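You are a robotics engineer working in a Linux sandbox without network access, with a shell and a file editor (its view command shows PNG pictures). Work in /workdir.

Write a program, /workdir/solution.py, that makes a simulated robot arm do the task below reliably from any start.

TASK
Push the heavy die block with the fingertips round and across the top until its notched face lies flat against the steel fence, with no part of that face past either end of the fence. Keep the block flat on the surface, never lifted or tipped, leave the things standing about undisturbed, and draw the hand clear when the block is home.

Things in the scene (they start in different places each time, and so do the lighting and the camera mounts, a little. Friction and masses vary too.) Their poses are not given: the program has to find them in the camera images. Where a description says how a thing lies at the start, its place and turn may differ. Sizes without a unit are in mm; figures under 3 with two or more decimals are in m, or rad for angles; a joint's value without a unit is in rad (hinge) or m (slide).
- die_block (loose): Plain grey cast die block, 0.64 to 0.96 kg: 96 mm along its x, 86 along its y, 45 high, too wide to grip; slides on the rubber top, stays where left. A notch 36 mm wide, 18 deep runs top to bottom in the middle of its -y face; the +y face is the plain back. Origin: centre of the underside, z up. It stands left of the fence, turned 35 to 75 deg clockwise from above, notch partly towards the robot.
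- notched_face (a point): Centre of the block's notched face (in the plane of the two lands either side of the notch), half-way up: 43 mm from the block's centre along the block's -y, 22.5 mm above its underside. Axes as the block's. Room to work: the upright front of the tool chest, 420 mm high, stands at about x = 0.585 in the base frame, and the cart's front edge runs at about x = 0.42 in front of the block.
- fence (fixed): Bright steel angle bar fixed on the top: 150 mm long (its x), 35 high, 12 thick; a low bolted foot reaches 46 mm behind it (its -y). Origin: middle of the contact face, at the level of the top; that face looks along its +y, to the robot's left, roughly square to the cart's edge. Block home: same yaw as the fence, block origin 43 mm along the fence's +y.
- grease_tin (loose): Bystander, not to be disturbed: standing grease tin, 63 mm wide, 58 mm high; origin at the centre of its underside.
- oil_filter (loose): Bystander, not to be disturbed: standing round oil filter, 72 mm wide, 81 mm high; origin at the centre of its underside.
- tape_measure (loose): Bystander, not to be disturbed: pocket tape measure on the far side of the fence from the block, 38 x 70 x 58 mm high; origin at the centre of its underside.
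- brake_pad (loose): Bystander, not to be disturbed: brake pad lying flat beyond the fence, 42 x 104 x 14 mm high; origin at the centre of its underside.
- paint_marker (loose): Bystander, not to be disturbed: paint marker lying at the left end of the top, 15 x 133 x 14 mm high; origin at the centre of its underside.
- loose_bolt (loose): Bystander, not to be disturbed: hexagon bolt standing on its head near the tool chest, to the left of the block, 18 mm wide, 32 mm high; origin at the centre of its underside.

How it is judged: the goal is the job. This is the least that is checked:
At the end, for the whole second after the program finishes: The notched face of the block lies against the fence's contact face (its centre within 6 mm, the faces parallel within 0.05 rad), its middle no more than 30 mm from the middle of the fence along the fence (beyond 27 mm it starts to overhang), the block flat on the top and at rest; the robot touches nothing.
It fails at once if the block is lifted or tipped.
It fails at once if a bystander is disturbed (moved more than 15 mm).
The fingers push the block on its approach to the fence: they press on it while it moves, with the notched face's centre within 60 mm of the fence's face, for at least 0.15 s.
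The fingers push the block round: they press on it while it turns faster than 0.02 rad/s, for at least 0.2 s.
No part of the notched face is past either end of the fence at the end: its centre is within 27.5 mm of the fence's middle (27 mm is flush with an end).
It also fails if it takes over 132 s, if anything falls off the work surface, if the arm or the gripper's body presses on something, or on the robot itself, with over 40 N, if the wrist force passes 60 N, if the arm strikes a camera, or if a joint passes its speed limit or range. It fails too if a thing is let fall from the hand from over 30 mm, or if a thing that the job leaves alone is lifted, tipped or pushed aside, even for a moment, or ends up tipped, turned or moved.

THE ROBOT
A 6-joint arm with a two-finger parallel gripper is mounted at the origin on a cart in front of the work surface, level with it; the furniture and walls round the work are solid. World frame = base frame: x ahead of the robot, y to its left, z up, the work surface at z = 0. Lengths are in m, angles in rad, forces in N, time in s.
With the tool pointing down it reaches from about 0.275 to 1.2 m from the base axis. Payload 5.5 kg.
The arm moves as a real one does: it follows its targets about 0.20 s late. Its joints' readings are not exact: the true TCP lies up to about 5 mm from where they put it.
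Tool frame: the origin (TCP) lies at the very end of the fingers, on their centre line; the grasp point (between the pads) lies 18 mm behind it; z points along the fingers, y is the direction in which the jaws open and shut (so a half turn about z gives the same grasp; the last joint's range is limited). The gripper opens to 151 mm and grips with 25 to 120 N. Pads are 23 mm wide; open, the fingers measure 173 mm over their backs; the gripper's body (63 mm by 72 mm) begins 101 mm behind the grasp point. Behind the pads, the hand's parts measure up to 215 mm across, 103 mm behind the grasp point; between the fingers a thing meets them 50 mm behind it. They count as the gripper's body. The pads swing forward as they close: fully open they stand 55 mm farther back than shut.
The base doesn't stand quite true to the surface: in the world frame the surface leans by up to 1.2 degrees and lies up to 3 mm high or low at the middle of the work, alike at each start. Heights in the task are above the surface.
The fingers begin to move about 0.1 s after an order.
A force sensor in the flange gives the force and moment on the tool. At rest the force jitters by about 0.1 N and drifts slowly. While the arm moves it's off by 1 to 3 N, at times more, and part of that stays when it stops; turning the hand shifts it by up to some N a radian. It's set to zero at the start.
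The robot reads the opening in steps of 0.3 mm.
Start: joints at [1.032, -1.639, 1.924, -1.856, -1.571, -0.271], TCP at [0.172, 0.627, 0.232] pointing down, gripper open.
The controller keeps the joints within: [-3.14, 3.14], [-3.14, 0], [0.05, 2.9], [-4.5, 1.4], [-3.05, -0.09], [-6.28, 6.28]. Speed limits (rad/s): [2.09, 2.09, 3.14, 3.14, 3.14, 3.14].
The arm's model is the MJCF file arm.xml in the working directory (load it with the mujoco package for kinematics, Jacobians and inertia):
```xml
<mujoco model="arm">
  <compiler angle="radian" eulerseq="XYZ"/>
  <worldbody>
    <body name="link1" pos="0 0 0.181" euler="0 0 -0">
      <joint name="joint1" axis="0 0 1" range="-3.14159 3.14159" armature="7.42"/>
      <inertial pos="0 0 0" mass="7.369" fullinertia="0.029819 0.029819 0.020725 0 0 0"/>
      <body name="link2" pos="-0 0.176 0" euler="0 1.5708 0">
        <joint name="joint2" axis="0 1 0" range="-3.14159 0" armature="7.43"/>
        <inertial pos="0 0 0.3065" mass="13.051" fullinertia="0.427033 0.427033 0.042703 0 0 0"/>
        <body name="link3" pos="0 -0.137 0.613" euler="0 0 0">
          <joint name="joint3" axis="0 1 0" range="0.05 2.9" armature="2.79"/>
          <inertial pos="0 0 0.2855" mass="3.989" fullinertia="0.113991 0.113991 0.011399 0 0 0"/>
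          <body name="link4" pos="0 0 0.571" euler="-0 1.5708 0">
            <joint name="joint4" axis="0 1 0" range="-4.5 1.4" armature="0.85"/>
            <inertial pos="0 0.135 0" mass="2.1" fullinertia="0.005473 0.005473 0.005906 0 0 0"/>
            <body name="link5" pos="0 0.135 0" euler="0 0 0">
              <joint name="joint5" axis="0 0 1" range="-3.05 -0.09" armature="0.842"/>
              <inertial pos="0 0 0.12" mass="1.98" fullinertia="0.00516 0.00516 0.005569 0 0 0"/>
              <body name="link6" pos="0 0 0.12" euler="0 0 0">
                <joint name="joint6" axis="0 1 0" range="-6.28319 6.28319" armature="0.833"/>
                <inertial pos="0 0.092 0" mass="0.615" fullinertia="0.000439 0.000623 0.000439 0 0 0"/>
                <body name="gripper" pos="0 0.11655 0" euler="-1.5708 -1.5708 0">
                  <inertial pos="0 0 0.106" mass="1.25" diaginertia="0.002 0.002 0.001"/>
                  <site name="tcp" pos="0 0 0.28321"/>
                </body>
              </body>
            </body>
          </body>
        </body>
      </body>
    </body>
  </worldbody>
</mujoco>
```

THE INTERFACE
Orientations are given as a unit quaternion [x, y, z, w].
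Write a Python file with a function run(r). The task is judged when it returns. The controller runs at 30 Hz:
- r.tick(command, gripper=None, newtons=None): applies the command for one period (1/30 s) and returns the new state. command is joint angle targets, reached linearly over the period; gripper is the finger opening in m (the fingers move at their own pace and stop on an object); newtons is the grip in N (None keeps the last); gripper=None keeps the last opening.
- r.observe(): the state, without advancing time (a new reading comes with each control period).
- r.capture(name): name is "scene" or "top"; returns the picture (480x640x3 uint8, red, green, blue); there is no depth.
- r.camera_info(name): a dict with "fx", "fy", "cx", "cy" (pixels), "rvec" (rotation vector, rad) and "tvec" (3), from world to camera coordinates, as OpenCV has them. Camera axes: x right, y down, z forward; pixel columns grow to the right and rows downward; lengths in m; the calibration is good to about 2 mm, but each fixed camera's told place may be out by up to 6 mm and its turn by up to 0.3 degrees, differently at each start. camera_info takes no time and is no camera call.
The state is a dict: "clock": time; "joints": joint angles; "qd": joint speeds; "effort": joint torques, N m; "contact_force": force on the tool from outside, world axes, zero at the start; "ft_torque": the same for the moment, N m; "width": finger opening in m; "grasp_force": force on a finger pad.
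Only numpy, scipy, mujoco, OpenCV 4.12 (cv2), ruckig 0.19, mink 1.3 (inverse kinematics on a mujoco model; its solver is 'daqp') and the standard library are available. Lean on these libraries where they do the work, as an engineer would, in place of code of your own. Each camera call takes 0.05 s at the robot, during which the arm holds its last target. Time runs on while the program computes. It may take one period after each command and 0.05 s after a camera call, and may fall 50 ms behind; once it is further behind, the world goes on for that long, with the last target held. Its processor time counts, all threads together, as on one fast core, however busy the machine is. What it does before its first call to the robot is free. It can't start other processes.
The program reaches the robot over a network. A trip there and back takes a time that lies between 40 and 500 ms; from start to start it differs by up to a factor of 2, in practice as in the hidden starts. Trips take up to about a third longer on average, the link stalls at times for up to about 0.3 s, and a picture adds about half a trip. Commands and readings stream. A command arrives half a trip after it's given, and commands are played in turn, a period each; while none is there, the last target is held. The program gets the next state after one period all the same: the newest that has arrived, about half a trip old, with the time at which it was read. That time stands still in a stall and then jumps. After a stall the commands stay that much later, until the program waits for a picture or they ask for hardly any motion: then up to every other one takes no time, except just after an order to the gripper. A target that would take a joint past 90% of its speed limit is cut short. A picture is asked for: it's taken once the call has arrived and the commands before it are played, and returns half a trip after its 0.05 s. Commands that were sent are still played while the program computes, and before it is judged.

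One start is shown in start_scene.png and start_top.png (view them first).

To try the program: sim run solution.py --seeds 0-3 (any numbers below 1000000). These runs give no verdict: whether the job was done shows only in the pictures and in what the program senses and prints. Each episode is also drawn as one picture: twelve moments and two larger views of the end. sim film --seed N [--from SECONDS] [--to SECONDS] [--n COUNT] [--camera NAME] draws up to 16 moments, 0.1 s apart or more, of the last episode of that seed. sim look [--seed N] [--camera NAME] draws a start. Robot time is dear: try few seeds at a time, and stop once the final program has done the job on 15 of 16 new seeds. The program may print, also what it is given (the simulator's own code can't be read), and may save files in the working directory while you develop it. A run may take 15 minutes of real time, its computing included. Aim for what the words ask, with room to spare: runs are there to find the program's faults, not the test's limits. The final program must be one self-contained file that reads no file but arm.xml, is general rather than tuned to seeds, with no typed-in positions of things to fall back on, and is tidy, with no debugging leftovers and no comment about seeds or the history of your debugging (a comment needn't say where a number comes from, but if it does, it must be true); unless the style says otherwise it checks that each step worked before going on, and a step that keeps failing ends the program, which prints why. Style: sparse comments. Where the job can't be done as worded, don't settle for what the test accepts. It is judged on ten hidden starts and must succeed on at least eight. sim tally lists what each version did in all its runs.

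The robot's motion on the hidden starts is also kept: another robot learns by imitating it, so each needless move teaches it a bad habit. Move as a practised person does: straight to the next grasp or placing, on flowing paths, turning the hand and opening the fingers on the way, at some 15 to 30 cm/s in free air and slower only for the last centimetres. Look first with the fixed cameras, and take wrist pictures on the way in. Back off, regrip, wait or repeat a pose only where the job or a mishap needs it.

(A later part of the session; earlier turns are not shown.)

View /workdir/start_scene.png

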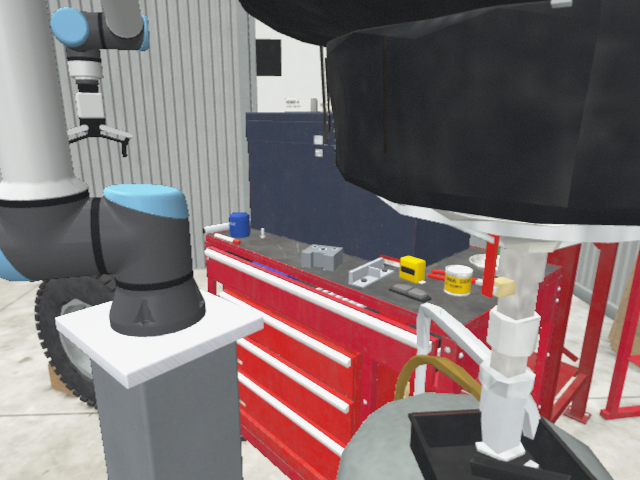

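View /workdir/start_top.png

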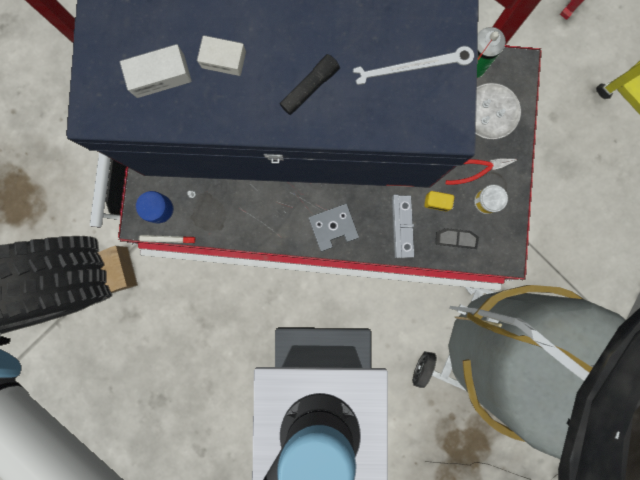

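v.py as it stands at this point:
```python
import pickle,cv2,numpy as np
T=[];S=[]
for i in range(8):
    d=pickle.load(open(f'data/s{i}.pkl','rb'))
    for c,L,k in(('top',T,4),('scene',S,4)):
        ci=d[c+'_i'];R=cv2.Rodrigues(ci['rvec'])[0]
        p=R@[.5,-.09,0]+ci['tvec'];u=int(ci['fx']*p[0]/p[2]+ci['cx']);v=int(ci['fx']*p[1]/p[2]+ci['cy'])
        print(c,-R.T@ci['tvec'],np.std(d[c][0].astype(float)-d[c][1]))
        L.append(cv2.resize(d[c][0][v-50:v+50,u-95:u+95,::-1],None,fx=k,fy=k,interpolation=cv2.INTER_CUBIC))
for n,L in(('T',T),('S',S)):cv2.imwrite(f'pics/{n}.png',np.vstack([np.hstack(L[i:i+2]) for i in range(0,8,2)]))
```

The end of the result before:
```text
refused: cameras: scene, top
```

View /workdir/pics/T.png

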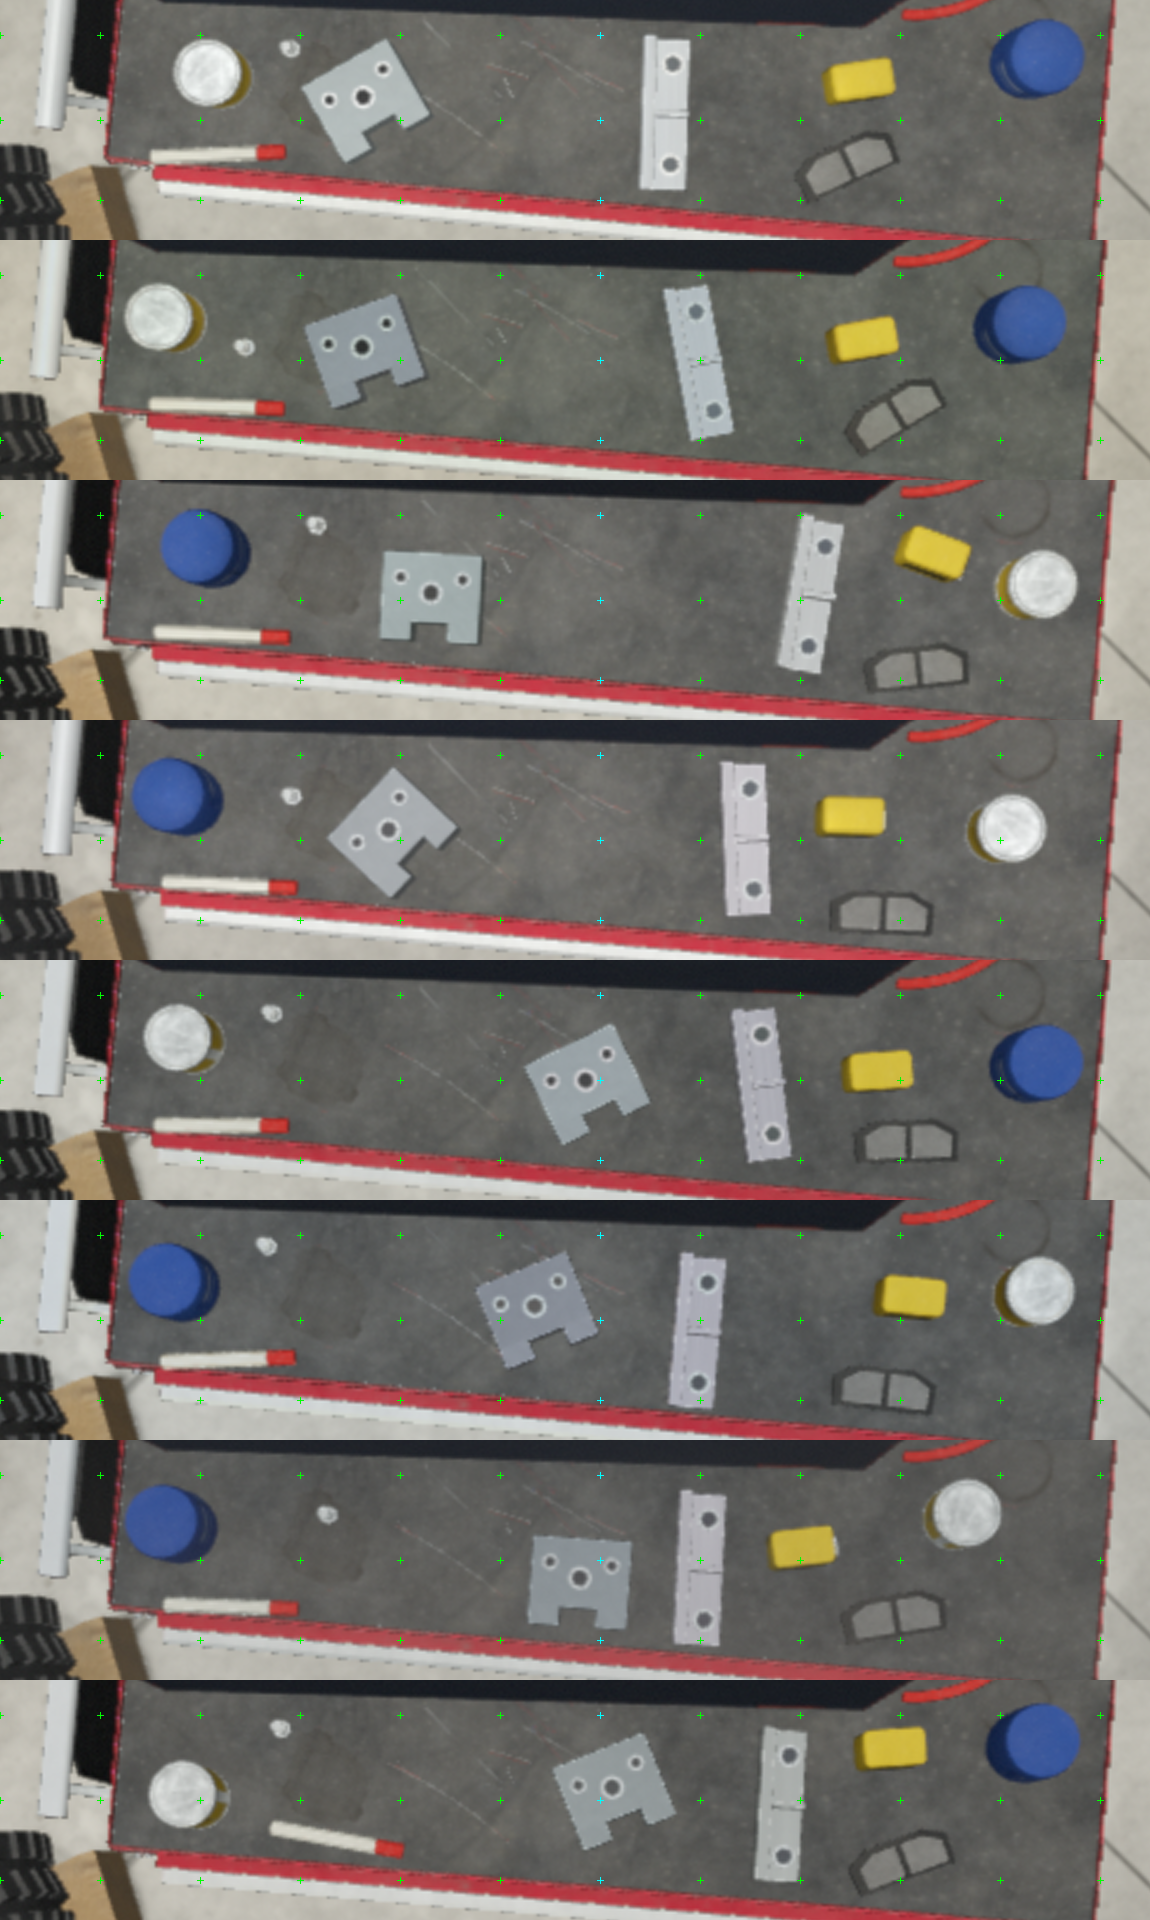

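```bash
cd /workdir; mkdir -p looks; for s in $(seq 100 147); do f=$(sim look --seed $s --camera top | awk '{print $2}'); mv $f looks/$s.png; done
python - <<'E'
import cv2,numpy as np
L=[cv2.imread(f'looks/{s}.png')[160:285,110:490] for s in range(100,148)]
cv2.imwrite('pics/T.png',cv2.resize(np.vstack([np.hstack(L[i:i+4]) for i in range(0,48,4)]),None,fx=1.2,fy=1.2))
E
cat > lib.py <<'E'
import numpy as np, mujoco, pickle
from scipy.spatial.transform import Rotation as Rot, Slerp
m=mujoco.MjModel.from_xml_path('arm.xml');d=mujoco.MjData(m)
def fk(q):
    d.qpos[:]=q;mujoco.mj_kinematics(m,d);mujoco.mj_comPos(m,d);return d.site_xpos[0].copy(),d.site_xmat[0].reshape(3,3).copy()
def ik(p,R,q):
    q=q.copy();J=np.zeros((6,6))
    for _ in range(6):
        a,B=fk(q);mujoco.mj_jacSite(m,d,J[:3],J[3:],0)
        q+=np.linalg.solve(J,np.r_[p-a,Rot.from_matrix(R@B.T).as_rotvec()])
    return q
class A:
    def __init__(s,r): s.r=r;s.s=r.observe();s.q=s.s['joints'].copy()
    def go(s,p,R,T,g=None,stop=None,lin=False):
        a,B=fk(s.q);sl=Slerp([0,1],Rot.from_matrix([B,R]));n=int(T*30)
        for i in range(1,n+1):
            u=i/n
            if not lin:u=u*u*(3-2*u)
            s.q=ik(a+(np.array(p)-a)*u,sl(u).as_matrix(),s.q);s.s=s.r.tick(s.q,g)
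            if stop and stop(s.s):return True
    def wait(s,T,g=None):
        for _ in range(int(T*30)):s.s=s.r.tick(s.q,g)
E
cat lib.py - > e1.py <<'E'
def run(r):
    a=A(r);p,R0=fk(a.q);print(R0)
    a.go([.25,.45,.6],R0,2)
    z=np.array([.5,-.866,0]);z/=np.linalg.norm(z);x=np.array([0,0,1.]);R=np.c_[x,np.cross(z,x),z]
    R2=R@np.diag([-1,-1,1])
    if np.trace(R2@R0.T)>np.trace(R@R0.T):R=R2
    a.go([.5,-.08,.9],R,4)
    out=[]
    for g,rot in((.151,0),(.06,0),(.03,0),(0,0),(.03,1)):
        if rot:a.go([.5,-.08,.9],R@Rot.from_euler('z',np.pi/2).as_matrix(),1.5,g)
        a.wait(1.5,g);out.append((r.capture('top'),r.observe()));print(a.s['width'],a.q)
    pickle.dump((out,r.camera_info('top')),open('data/grip.pkl','wb'))
E
python - <<'E'
import numpy as np,e1
class R:
    q=np.array([1.032,-1.639,1.924,-1.856,-1.571,-0.271]);mx=0
    def observe(s):return dict(joints=s.q,width=0)
    def tick(s,q,g):s.mx=max(s.mx,abs(q-s.q).max()*30);s.q=q;return s.observe()
    capture=camera_info=lambda s,n:0
r=R();e1.run(r);print(r.mx)
E
```

View /workdir/pics/T.png

```text
[[ 2.64603413e-01  9.64357276e-01  2.79096382e-04]
 [ 9.64357307e-01 -2.64603440e-01  6.30352479e-05]
 [ 1.34638363e-04  2.52469293e-04 -9.99999959e-01]]
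0 [ 0.27694303 -1.91886637  1.87899371 -3.10172734 -2.89492788 -3.14158898]
0 [ 0.27694303 -1.91886637  1.87899371 -3.10172734 -2.89492788 -3.14158898]
0 [ 0.27694303 -1.91886637  1.87899371 -3.10172734 -2.89492788 -3.14158898]
0 [ 0.27694303 -1.91886637  1.87899371 -3.10172734 -2.89492788 -3.14158898]
0 [ 0.27694274 -1.91887023  1.8789954  -3.10171013 -2.89492391 -1.57077807]
4.438262441436274
refused: the simulator gave no answer (it ran too long, or crashed on this scene)
mv: missing destination file operand after 'looks/101.png'
Try 'mv --help' for more information.
[ WARN:0@0.020] global loadsave.cpp:275 findDecoder imread_('looks/101.png'): can't open/read file: check file path/integrity
Traceback (most recent call last):
  File "<stdin>", line 2, in <module>
TypeError: 'NoneType' object is not subscriptable
```

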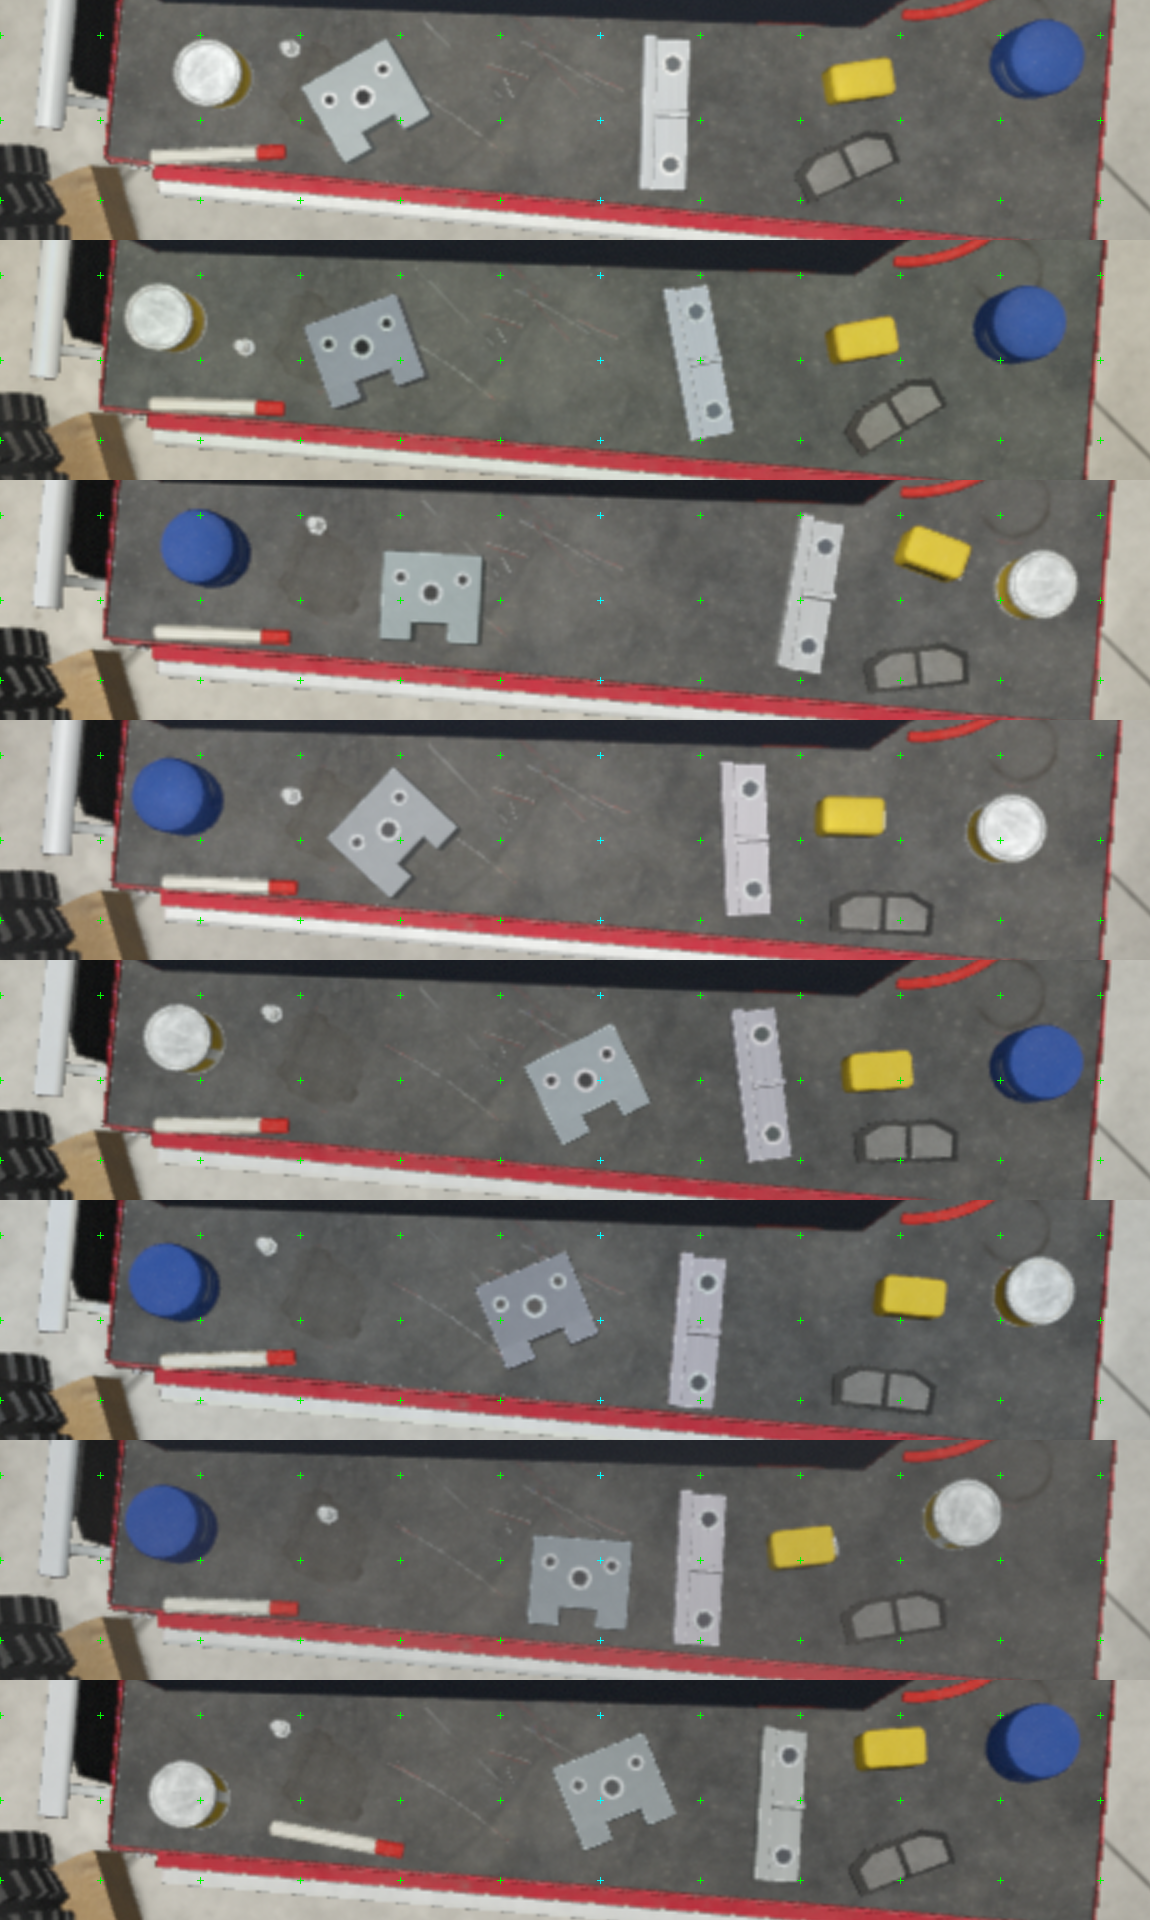

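```bash
cd /workdir; f=$(sim look --seed 148 --camera top | awk '{print $2}'); mv $f looks/148.png; ls looks | wc -l
python - <<'E'
import cv2,numpy as np,glob
L=[cv2.putText(cv2.imread(s)[160:285,110:490].copy(),s[6:9],(150,15),0,.4,(0,255,0)) for s in sorted(glob.glob('looks/*.png'))]
cv2.imwrite('pics/T.png',cv2.resize(np.vstack([np.hstack(L[i:i+4]) for i in range(0,48,4)]),None,fx=1.2,fy=1.2))
E
python - <<'E'
s=open('e1.py').read()
s=s.replace("    a.go([.5,-.08,.9],R,4)\n","""    q0=a.q.copy();q1=np.array([0.27694303,-1.91886637,1.87899371,-3.10172734,-2.89492788,0])
    for u in np.linspace(0,1,70):a.q=q0+(q1-q0)*u*u*(3-2*u);r.tick(a.q)
    R=fk(a.q)[1]
""")
open('e1.py','w').write(s)
import numpy as np,e1
class R:
    q=np.array([1.032,-1.639,1.924,-1.856,-1.571,-0.271]);mx=0
    def observe(s):return dict(joints=s.q,width=0)
    def tick(s,q,g=None):s.mx=max(s.mx,abs(q-s.q).max()*30);s.q=q;return s.observe()
    capture=camera_info=lambda s,n:0
r=R();e1.run(r);print(r.mx);assert r.mx<1.8
E
[ $? = 0 ] && sim run e1.py --seeds 0 && python - <<'E'
import pickle,cv2,numpy as np
from lib import *
out,ci=pickle.load(open('data/grip.pkl','rb'));Rc=cv2.Rodrigues(ci['rvec'])[0];L=[]
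for k,(im,s) in enumerate(out):
    p,R=fk(s['joints']);Z,Y=np.meshgrid(np.arange(-.32,.02,.0005),np.arange(-.1,.1,.0005),indexing='ij')
    P=(p+Z[...,None]*R[:,2]+Y[...,None]*R[:,1 if k<4 else 0])@Rc.T+ci['tvec']
    o=cv2.remap(im[...,::-1],(ci['fx']*P[...,0]/P[...,2]+ci['cx']).astype('f'),(ci['fx']*P[...,1]/P[...,2]+ci['cy']).astype('f'),cv2.INTER_CUBIC)
    for z in range(640,0,-100):
        for y in range(100,400,100):cv2.drawMarker(o,(y,z),(0,255,0),0,7)
    L.append(o)
cv2.imwrite('pics/G.png',np.hstack(L))
E
```

View /workdir/pics/T.png

View /workdir/pics/G.png

```text
48
[[ 2.64603413e-01  9.64357276e-01  2.79096382e-04]
 [ 9.64357307e-01 -2.64603440e-01  6.30352479e-05]
 [ 1.34638363e-04  2.52469293e-04 -9.99999959e-01]]
0 [ 0.27694303 -1.91886637  1.87899371 -3.10172734 -2.89492788  0.        ]
0 [ 0.27694303 -1.91886637  1.87899371 -3.10172734 -2.89492788  0.        ]
0 [ 0.27694303 -1.91886637  1.87899371 -3.10172734 -2.89492788  0.        ]
0 [ 0.27694303 -1.91886637  1.87899371 -3.10172734 -2.89492788  0.        ]
0 [ 0.27694472 -1.91885865  1.87898957 -3.10174596 -2.89493325  1.57078174]
1.5705215601180578
seed 0: ran (16.69 s)
  peaks (forces smoothed over 0.04 s; joint_speed as a share of its limit): {'wrist_N': 1.02, 'joint_speed': 0.48}
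  printed:
    [[ 2.64575534e-01  9.64364965e-01 -1.19996246e-05]
     [ 9.64364965e-01 -2.64575535e-01 -3.25216068e-05]
     [-3.45375053e-05 -2.96759606e-06 -9.99999999e-01]]
    0.15069600000000002 [ 0.27694303 -1.91886637  1.87899371 -3.10172734 -2.89492788  0.        ]
    0.06006 [ 0.27694303 -1.91886637  1.87899371 -3.10172734 -2.89492788  0.        ]
    0.03003 [ 0.27694303 -1.91886637  1.87899371 -3.10172734 -2.89492788  0.        ]
    0.0 [ 0.27694303 -1.91886637  1.87899371 -3.10172734 -2.89492788  0.        ]
    0.03003 [ 0.27694472 -1.91885865  1.87898957 -3.10174596 -2.89493325  1.57078174]
seed 0 drawn, picture: /workdir/pics/film_9_0.png
1 run
```

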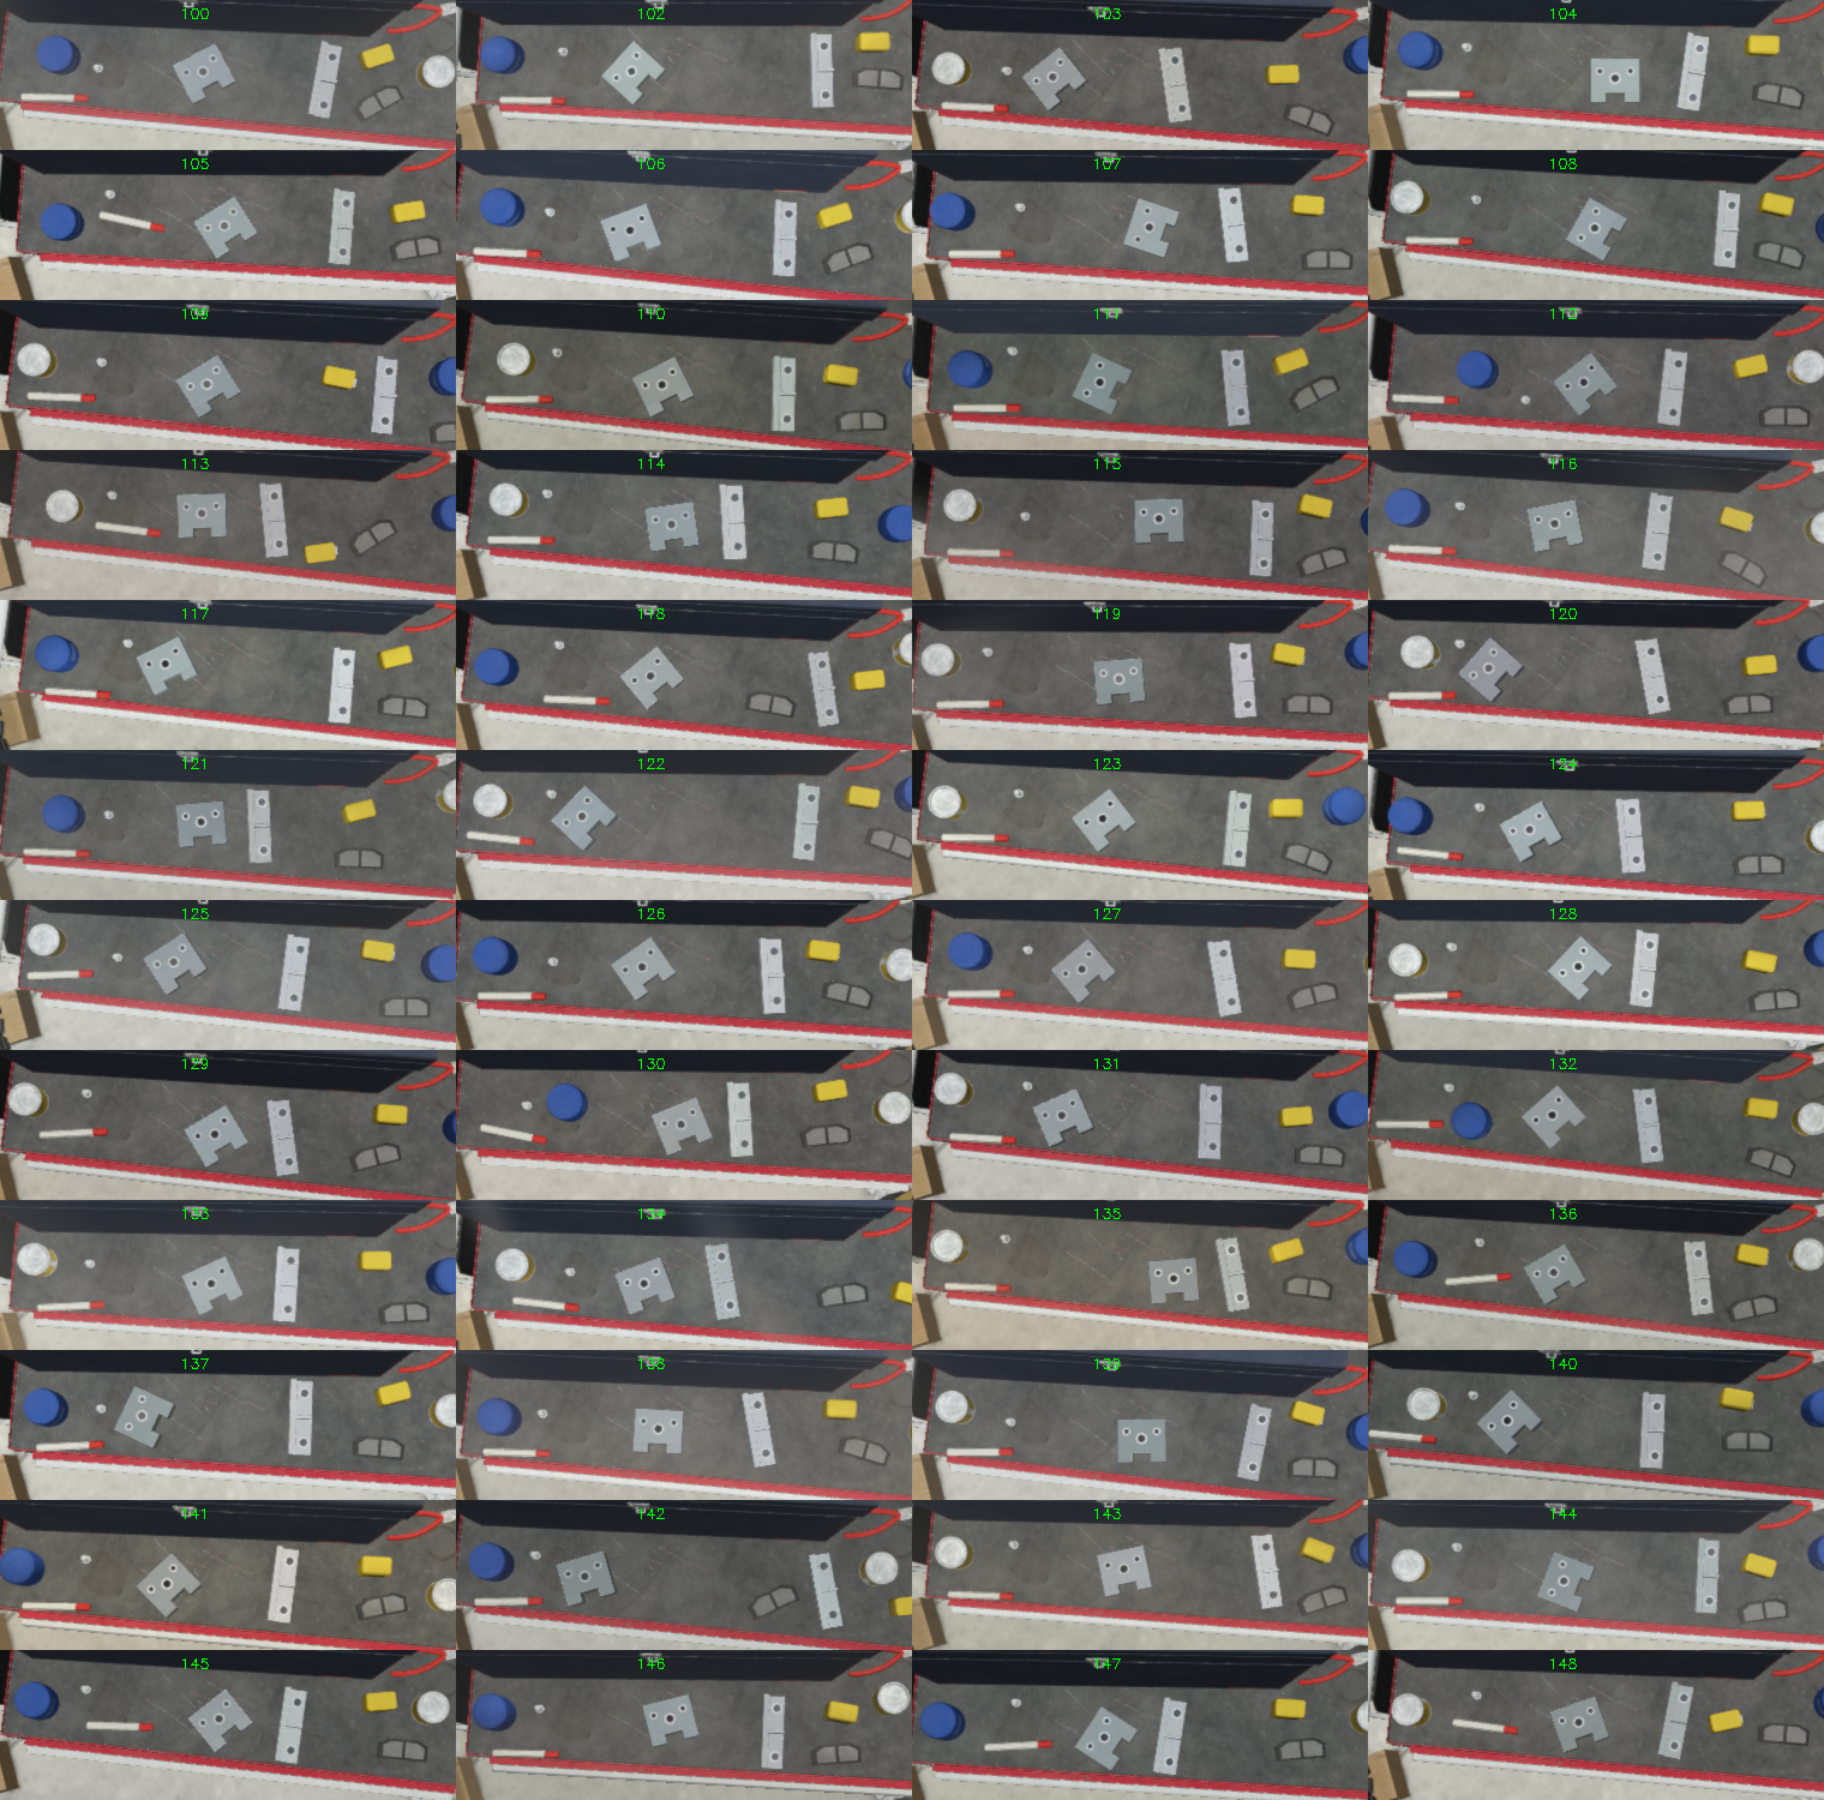

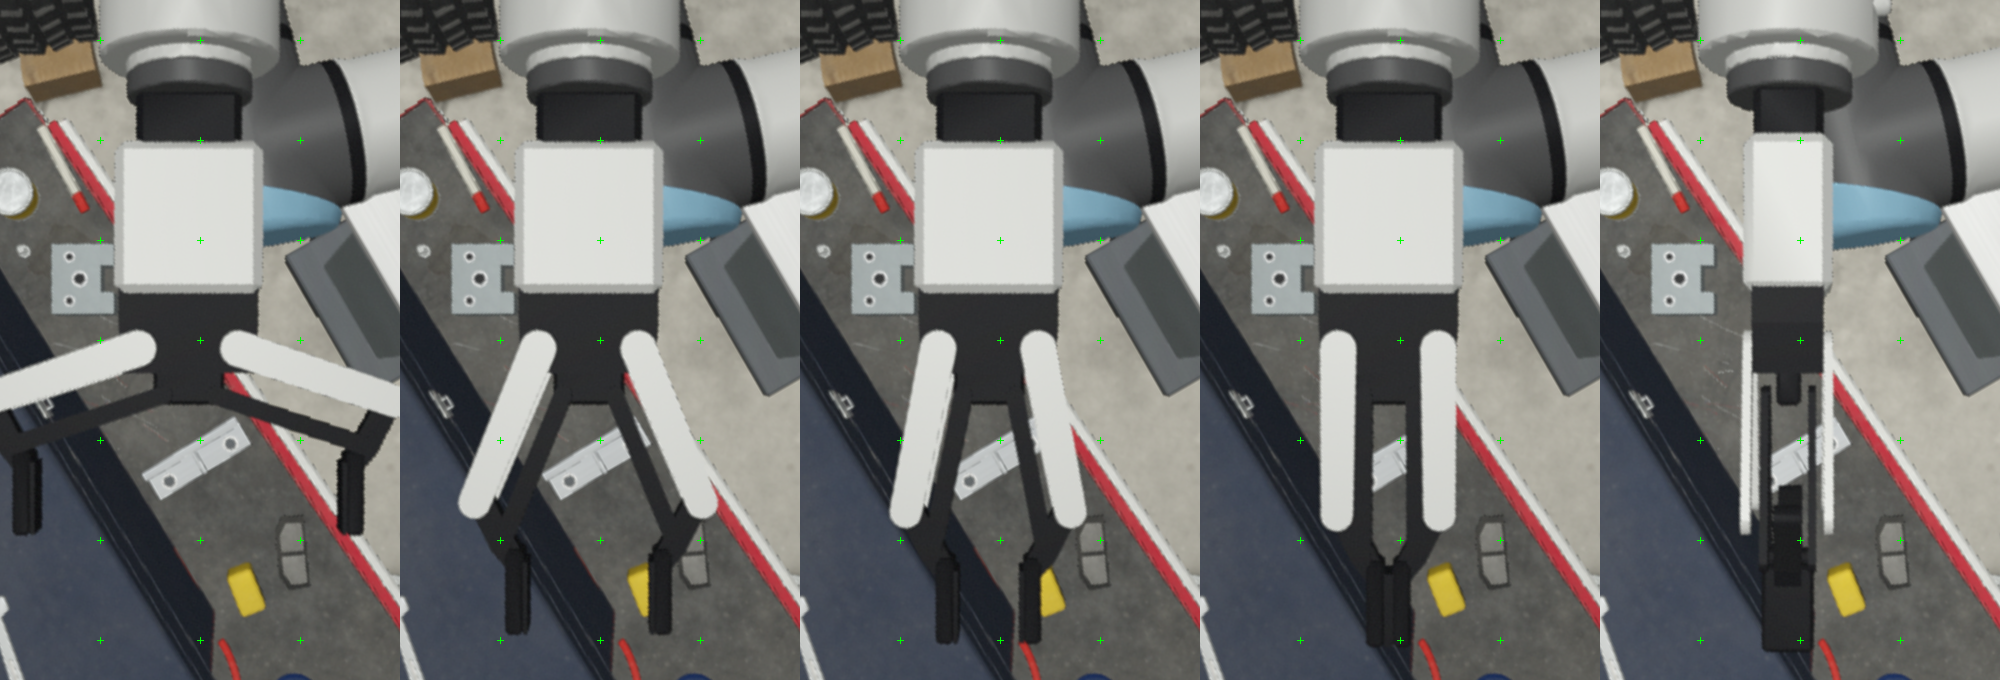

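```bash
cd /workdir; cat > p0.py <<'E'
"""Push the die block round with two fingertips and seat its notched face on the fence.

Planar poses are (x, y, yaw) in the base frame.
"""
from collections import namedtuple

import cv2
import mink
import mujoco
import numpy as np
import ruckig
from scipy import ndimage
from scipy.interpolate import BSpline, CubicSpline
from scipy.optimize import least_squares
from scipy.spatial.transform import Rotation
from scipy.special import expit
from scipy.stats import siegelslopes

cv2.setNumThreads(1)

DT = 1 / 30
HALF_X, HALF_Y, BLOCK_H = 0.048, 0.043, 0.045
CHEST_X, EDGE_X = 0.585, 0.42


class Failure(Exception):
    pass


def wrap(angle):
    return (angle + np.pi) % (2 * np.pi) - np.pi


def to_world(pose, points):
    """Poses (..., 3) and local points (n, 2) give world points (..., n, 2)."""
    x, y, yaw = (np.asarray(pose)[..., i, None] for i in range(3))
    u, v = np.atleast_2d(points).T
    c, s = np.cos(yaw), np.sin(yaw)
    return np.stack([x + c * u - s * v, y + s * u + c * v], -1)


def to_local(pose, points):
    c, s = np.cos(pose[2]), np.sin(pose[2])
    return (points - pose[:2]) @ np.array([[c, -s], [s, c]])


def box_distance(points, centre, half):
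    u, v = (np.abs(points[..., i] - centre[i]) - half[i] for i in range(2))
    return np.hypot(np.maximum(u, 0), np.maximum(v, 0)) + np.minimum(np.maximum(u, v), 0)


def fence_distance(points):
    return box_distance(points, (0, -0.023), (0.075, 0.023))


def grid(xs, ys):
    return np.stack(np.meshgrid(xs, ys, indexing="ij"), -1)


E
cat > p1.py <<'E'
# ---------------------------------------------------------------- vision

CELL = 0.0025
STRIP = grid(np.arange(EDGE_X - 0.07, CHEST_X + 0.06, CELL), np.arange(-0.42, 0.47, CELL))
Shape = namedtuple("Shape", "name height draw")


def inside(distance):
    return expit(-distance / 0.001)


def draw_block(p):
    """Layers (body, bright rings, dark holes) at local points, and where they apply."""
    body = np.maximum(box_distance(p, (0, 0), (HALF_X, HALF_Y)),
                      -box_distance(p, (0, -HALF_Y), (0.018, 0.018)))
    holes = np.minimum(np.hypot(p[..., 0], p[..., 1] - 0.004) - 0.0075,
                       np.hypot(np.abs(p[..., 0]) - 0.030, p[..., 1] - 0.018) - 0.005)
    return np.stack([inside(body), inside(holes - 0.003), inside(holes)], -1), body < 0.008


def draw_fence(p):
    body = fence_distance(p)
    bolts = np.hypot(np.abs(p[..., 0]) - 0.050, p[..., 1] + 0.030) - 0.008
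    # The upright is left out, as its outline shifts with the angle of view.
    foot = (body < 0.008) & (p[..., 1] < -0.018)
    beside = (np.abs(p[..., 0]) < 0.075) & (np.abs(p[..., 1] - 0.008) < 0.003)
    return np.stack([inside(body), inside(bolts - 0.003), inside(bolts)], -1), foot | beside


BLOCK = Shape("block", BLOCK_H, draw_block)
FENCE = Shape("fence", 0.008, draw_fence)


class View:
    """One picture from the top camera."""

    def __init__(self, r):
        self.image = r.capture("top").astype(np.float32)
        self.grey = self.image.min(2)
        info = r.camera_info("top")
        self.rotation = cv2.Rodrigues(np.asarray(info["rvec"], float))[0]
        self.shift = np.asarray(info["tvec"], float)
        self.focal = np.array([info["fx"], info["fy"]])
        self.centre = np.array([info["cx"], info["cy"]])

    def sample(self, image, xy, z):
        p = xy @ self.rotation[:, :2].T + z * self.rotation[:, 2] + self.shift
        pixels = p[..., :2] / p[..., 2:] * self.focal + self.centre
        return ndimage.map_coordinates(image, [pixels[..., 1], pixels[..., 0]], order=1)

    def hidden(self, xy, z, balls):
        """Which points lie behind any of the balls (x, y, z, radius)."""
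        eye = -self.rotation.T @ self.shift
        mask = np.zeros(xy.shape[:-1], bool)
        for ball in balls:
            scale = (eye[2] - z) / (eye[2] - ball[2])
            x, y = eye[:2] + (ball[:2] - eye[:2]) * scale
            mask |= np.hypot(xy[..., 0] - x, xy[..., 1] - y) < ball[3] * scale
        return mask

    def find(self, shape, yaws, near=None, balls=()):
        """Template search over the strip, then a sub-pixel fit."""
        area = STRIP if near is None else STRIP[:, np.abs(STRIP[0, :, 1] - near[1]) < 0.14]
        picture = self.sample(self.grey, area, shape.height)
        covered = self.hidden(area, shape.height, balls)
        picture[covered] = np.percentile(picture[~covered], [30, 85]).mean()
        ticks = np.arange(-35, 36) * CELL
        patch = grid(ticks, ticks)
        matches = []
        for yaw in yaws:
            layers, valid = shape.draw(to_local(np.array([0, 0, yaw]), patch))
            template = (layers @ [1, 0.5, -1.5]).astype(np.float32)
            scores = cv2.matchTemplate(picture, template, cv2.TM_CCOEFF_NORMED,
                                       mask=valid.astype(np.uint8))
            _, score, _, (col, row) = cv2.minMaxLoc(np.nan_to_num(scores, posinf=0))
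            matches.append((score, *area[row + 35, col + 35], yaw))
        pose = np.array(max(matches)[1:])

        layers, valid = shape.draw(patch)
        points, layers = patch[valid], layers[valid]
        seen = ~self.hidden(to_world(pose, points), shape.height, balls)
        if seen.mean() < 0.3:
            raise Failure(f"the {shape.name} is hidden from the camera")
        points, layers = points[seen], np.c_[layers[seen], np.ones(seen.sum())]
        shading = np.linalg.pinv(layers)

        def mismatch(pose):
            values = self.sample(self.grey, to_world(pose, points), shape.height).astype(float)
            return (values - layers @ (shading @ values)) / values.std()

        def slopes(pose):
            return np.transpose([(mismatch(pose + step) - mismatch(pose - step)) / (2 * step.sum())
                                 for step in np.diag([5e-4, 5e-4, 0.01])])

        fit = least_squares(mismatch, pose, slopes, x_scale=[1, 1, 20], loss="soft_l1",
                            f_scale=0.3, max_nfev=15)
        View.q = (np.abs(fit.fun).mean(), max(matches)[0], seen.mean())  #DBG
        if np.abs(fit.fun).mean() > 0.4:
            raise Failure(f"the {shape.name} was not found in the picture")
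        return fit.x


E
cat > t1.py <<'E'
exec(open('p0.py').read()+open('p1.py').read())
import pickle,time,glob
class R:
    def __init__(s,im,ci):s.capture=lambda n:im;s.camera_info=lambda n:ci
D=[pickle.load(open(f'data/s{i}.pkl','rb')) for i in range(8)]
# approximate calibration for the `sim look` pictures: register the strip to a calibrated picture
def calib(im):
    ci=D[0]['top_i'];g0=cv2.cvtColor(D[0]['top'][0],7);g=cv2.cvtColor(im,7)
    red=lambda a:cv2.GaussianBlur(np.clip(a[...,0].astype('f')-a[...,1]-20,0,60),(0,0),s)
    W=np.eye(2,3,dtype='f');W[:,2]=(100,130)
    for s,mode in((8,cv2.MOTION_EUCLIDEAN),(3,cv2.MOTION_EUCLIDEAN),(1.5,cv2.MOTION_AFFINE)):
        _,W=cv2.findTransformECC(red(D[0]['top'][0])[130:310,100:560],red(im),W,mode,(3,60,1e-5))
    K=np.array([[ci['fx'],0,ci['cx']],[0,ci['fx'],ci['cy']],[0,0,1]])
    sc=np.hypot(W[0,0],W[1,0]);an=np.arctan2(W[1,0],W[0,0]);P=np.array([.44,0,0])
    R0=cv2.Rodrigues(ci['rvec'])[0];pc=R0@P+ci['tvec'];uv=(K@pc/pc[2])[:2];uv=W@[*(uv-(100,130)),1]
    R1=cv2.Rodrigues(np.array([0,0,float(an)]))[0]@R0
    return dict(ci,rvec=cv2.Rodrigues(R1)[0].ravel(),tvec=np.linalg.solve(K,[*uv,1])*pc[2]/sc-R1@P)
C={i:(d['top'][0],d['top_i']) for i,d in enumerate(D)}
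for f in sorted(glob.glob('looks/*.png')):
    im=cv2.imread(f)[...,::-1].copy();C[int(f[6:9])]=(im,calib(im))
pickle.dump(C,open('data/cases.pkl','wb'))
A=[];B=[];t=np.arange(-.085,.085,.00025);G=grid(t,t)
for k,c in C.items():
    t0=time.process_time();v=View(R(*c));b=v.find(BLOCK,np.radians(np.arange(-130,31,10)));q=View.q;f=v.find(FENCE,np.radians(np.arange(-24,25,6)))
    print(k,np.round(b*[1e3,1e3,57.3],1),np.round(f*[1e3,1e3,57.3],1),np.round(q[:2]+View.q[:2],2),round(time.process_time()-t0,2))
    if k<8:
        A.append(v.sample(v.grey,to_world(b,G.reshape(-1,2)),.045).reshape(len(t),-1));B.append(v.sample(v.grey,to_world(f,G.reshape(-1,2)),.008).reshape(len(t),-1))
o=[]
for L,s in((A,BLOCK),(B,FENCE)):
    im=cv2.cvtColor(np.mean(L,0).astype('u1'),8);l=s.draw(G)[0];im[(abs(l-.5)<.03).any(-1)]=(0,0,255);o.append(im)
cv2.imwrite('pics/T.png',np.hstack(o))
E
OMP_NUM_THREADS=1 python t1.py
```

View /workdir/pics/T.png

```text
0 [516.7 228.8 -60.3] [506.5 -40.5  -1.6] [0.12 0.96 0.09 0.96] 0.2
1 [506.9 230.1 -70.4] [493.4 -74.3  10.3] [0.17 0.95 0.09 0.96] 0.19
2 [500.9 165.5 -93.4] [ 508.3 -185.1   -9.5] [0.16 0.92 0.11 0.93] 0.17
3 [505.4 202.9 -43.4] [ 499.8 -120.6    2.1] [0.14 0.93 0.08 0.95] 0.18
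4 [494.3  13.6 -64.1] [ 492.6 -135.8    6.4] [0.12 0.9  0.09 0.98] 0.17
5 [507.2  63.  -68.3] [489.9 -72.3  -5.2] [0.2  0.9  0.1  0.98] 0.18
6 [476.   20.4 -94.1] [491.5 -75.3  -2.7] [0.12 0.9  0.1  0.94] 0.18
7 [506.6 -11.7 -68.4] [ 495.9 -154.8   -3.4] [0.13 0.95 0.1  0.94] 0.18
100 [513.2  74.2 -62. ] [ 505.9 -148.4  -10.5] [0.15 0.94 0.1  0.95] 0.2
102 [507.7 169.6 -44.1] [ 502.1 -189.5   -1. ] [0.13 0.92 0.1  0.97] 0.19
103 [515.3 208.5 -51.8] [500.6 -11.9   8.1] [0.12 0.94 0.1  0.94] 0.19
104 [487.8  26.8 -90.8] [ 507.4 -108.1   -9.2] [0.13 0.97 0.09 0.92] 0.19
105 [493.7  65.3 -59.4] [ 491.1 -147.8   -6.6] [0.12 0.95 0.1  0.98] 0.19
106 [504.7 131.2 -68.6] [ 499.6 -153.7   -1.4] [0.1  0.95 0.09 0.95] 0.18
107 [508.9  36.5 -19.6] [ 510.9 -108.1    5.2] [0.11 0.96 0.09 0.97] 0.18
108 [492.2  63.9 -28.2] [ 499.9 -176.5   -3.8] [0.15 0.94 0.1  0.94] 0.19
109 [502.9  88.5 -57.2] [ 491.3 -240.8   -4.3] [0.14 0.89 0.1  0.95] 0.19
110 [496.9  86.3 -62.5] [ 4.884e+02 -1.363e+02 -3.000e-01] [0.14 0.92 0.1  0.96] 0.19
111 [506.5 142.9 -26.6] [ 491.4 -100.1    3.4] [0.14 0.88 0.08 0.94] 0.2
112 [507.   89.7 -53.3] [500.8 -64.4  -7.6] [0.14 0.92 0.09 0.97] 0.2
113 [510.   94.4 -87.1] [503.4 -28.9   6.9] [0.12 0.94 0.1  0.96] 0.19
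114 [500.   75.5 -81.6] [509.9 -24.7   3.8] [0.16 0.95 0.1  0.94] 0.18
115 [523.9  20.1 -88.8] [ 489.9 -165.7   -2.7] [0.15 0.91 0.11 0.91] 0.18
116 [514.7 107.  -77.6] [511.  -73.9  -5.5] [0.16 0.93 0.1  0.96] 0.21
117 [515.8 189.8 -62.6] [ 486.5 -144.8   -3.5] [0.14 0.94 0.08 0.95] 0.2
118 [509.5 102.5 -49.7] [ 489.2 -224.5    8.8] [0.11 0.98 0.11 0.92] 0.2
119 [501.7  71.8 -87.4] [ 496.2 -155.6    2.3] [0.16 0.85 0.09 0.95] 0.2
120 [511.6 234.7 -41.8] [492.7 -66.9   9.7] [0.13 0.93 0.09 0.95] 0.19
121 [516.9  78.6 -85.7] [512.5 -16.2   1.8] [0.17 0.83 0.13 0.93] 0.19
122 [515.5 222.9 -44.8] [ 500.1 -195.7   -6.8] [0.15 0.88 0.11 0.97] 0.18
123 [501.6 114.5 -51.3] [ 490.8 -133.    -4.8] [0.12 0.95 0.1  0.97] 0.2
124 [518.6 195.8 -61.3] [507.   19.    4.3] [0.18 0.92 0.11 0.95] 0.19
125 [512.2 172.6 -56.2] [502.1 -44.6  -6.7] [0.17 0.9  0.09 0.98] 0.19
126 [511.6 107.7 -56.1] [ 493.3 -126.7    1.8] [0.11 0.92 0.08 0.95] 0.2
127 [506.4 170.6 -50. ] [489.4 -89.3   9.1] [0.11 0.96 0.08 0.93] 0.19
128 [507.9  70.2 -44.4] [507.5 -35.9  -7.4] [0.13 0.9  0.09 0.96] 0.19
129 [495.7  62.5 -57.7] [493.4 -47.5   8.9] [0.11 0.95 0.09 0.93] 0.19
130 [488.   29.1 -69.5] [500.  -65.8   1.5] [0.1  0.97 0.08 0.96] 0.18
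131 [506.4 213.4 -65.3] [504.2 -62.3  -0.6] [0.13 0.89 0.09 0.97] 0.21
132 [509.9 112.1 -46.7] [496.3 -55.3   8.2] [0.1  0.94 0.11 0.95] 0.19
133 [498.1  81.  -66.7] [499.9 -46.1  -4.8] [0.11 0.92 0.09 0.96] 0.19
134 [502.9 142.8 -69.8] [508.1  11.5   9.5] [0.14 0.95 0.14 0.92] 0.19
135 [480.6 -19.8 -84.9] [ 492.9 -119.7   10.9] [0.13 0.87 0.1  0.97] 0.2
136 [501.3 123.7 -58.2] [ 499.9 -146.5    7.9] [0.14 0.91 0.08 0.95] 0.18
137 [517.9 218.1 -26.3] [513.1 -71.6  -3.1] [0.17 0.86 0.09 0.92] 0.18
138 [508.7  91.8 -92.9] [510.  -87.8  10. ] [0.13 0.93 0.1  0.95] 0.2
139 [494.6  51.8 -88.1] [ 501.8 -155.3  -10. ] [0.15 0.87 0.09 0.95] 0.2
140 [508.9 195.2 -44.9] [496.  -65.6  -2.1] [0.16 0.86 0.1  0.94] 0.19
141 [505.8 143.8 -45.8] [510.6 -62.3  -7.4] [0.12 0.89 0.09 0.97] 0.2
142 [510.7 219.9 -73.2] [ 487.1 -236.8   10.6] [0.16 0.92 0.09 0.96] 0.2
143 [504.4  83.3 -79.1] [ 498.9 -185.9    7.1] [0.1  0.97 0.07 0.97] 0.2
144 [497.1  95.4 -21.8] [ 506.4 -168.8   -3.8] [0.17 0.89 0.1  0.93] 0.19
145 [497.3  46.3 -49.7] [494.6 -74.5  -6.8] [0.12 0.97 0.08 0.98] 0.19
146 [516.7  72.  -77.3] [ 490.3 -113.6   -4.3] [0.13 0.93 0.09 0.94] 0.19
147 [497.   91.6 -34.2] [502.4 -12.7 -10.2] [0.11 0.9  0.11 0.96] 0.18
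148 [497.8 100.3 -70.7] [511.3 -73.7 -11.3] [0.16 0.93 0.1  0.96] 0.19
```

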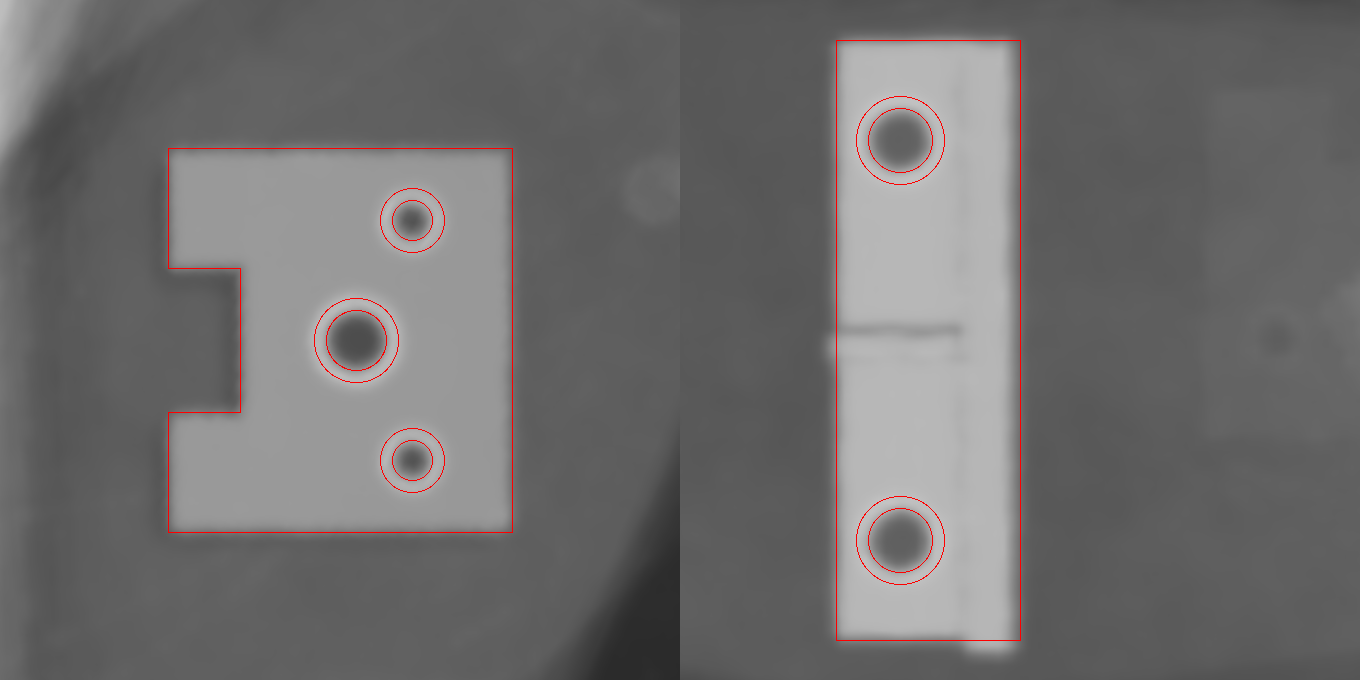

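```bash
cd /workdir; cat > lib2.py <<'E'
def tool(psi,L=None):
    if L is None: L=to_world([0,0,min(psi,0)],[-.27,.10])[0]
    z=-np.r_[L,1];z/=np.linalg.norm(z);n=np.array([np.sin(psi),-np.cos(psi),0])
    y=np.cross(n,z);y/=np.linalg.norm(y);return np.c_[np.cross(y,z),y,z]
np.set_printoptions(precision=1,suppress=True,linewidth=200)
E
cat p0.py p1.py lib.py lib2.py - > e2.py <<'E'
def run(r):
    a=A(r);R=tool(0,(-.3,0))
    a.go([.51,.28,.13],R,2.5,0.0)
    def probe(p,dv,name):
        a.go(p,R,1.5);a.wait(.6);f0=a.s['contact_force'].copy();L=[]
        def st(s):
            L.append(np.r_[fk(s['joints'])[0]*1e3,s['contact_force']-f0]);return np.linalg.norm(L[-1][3:])>3.5
        hit=a.go(np.add(p,dv),R,np.linalg.norm(dv)/.004,stop=st,lin=True)
        print(name,hit,'cmd',fk(a.q)[0]*1e3);n=len(L)
        a.go(p,R,1,stop=lambda s:st(s) and False);print(np.array(L)[n-8:n+22:3])
    probe([.51,.28,.014],[0,0,-.028],'z');a.go([.5,.28,.08],R,.7);a.go([.5,.05,.08],R,1.2)
    probe([.55,.04,.012],[0,0,-.026],'z')
    R=tool(0,(-.5,0))
    probe([.565,.04,.04],[.04,0,0],'chest')
    R=tool(0,(-.3,0))
    probe([.46,-.12,.012],[0,0,-.026],'z')
E
sim run e2.py --seeds 2
python - <<'E'
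import pickle,cv2,numpy as np
exec(open('p0.py').read()+open('p1.py').read())
C=pickle.load(open('data/cases.pkl','rb'))
class R:
    def __init__(s,im,ci):s.capture=lambda n:im;s.camera_info=lambda n:ci
for k in range(8):
    v=View(R(*C[k]));xs=np.arange(.57,.66,.001);o=[]
    for y in(-.15,0,.2,.35):
        g=v.sample(v.image[...,2],grid(xs,y+np.arange(-.01,.01,.002)),.42).mean(1);o.append(xs[np.argmax(np.diff(g))])
    print(np.round(o,3))
E
```

```text
seed 2: stopped at 9.32 s: the force at the wrist passed 60 N (9.32 s)
  peaks (forces smoothed over 0.04 s; joint_speed as a share of its limit): {'wrist_N': 61.02, 'joint_speed': 0.24}
  printed:
    z True cmd [510.  280.   -3.9]
seed 2 drawn, picture: /workdir/pics/film_10_2.png
1 run
[0.595 0.601 0.601 0.607]
[0.587 0.576 0.582 0.598]
[0.59  0.583 0.608 0.595]
[0.593 0.598 0.603 0.608]
[0.586 0.592 0.6   0.605]
[0.591 0.595 0.602 0.608]
[0.592 0.577 0.602 0.605]
[0.59  0.594 0.601 0.603]
```

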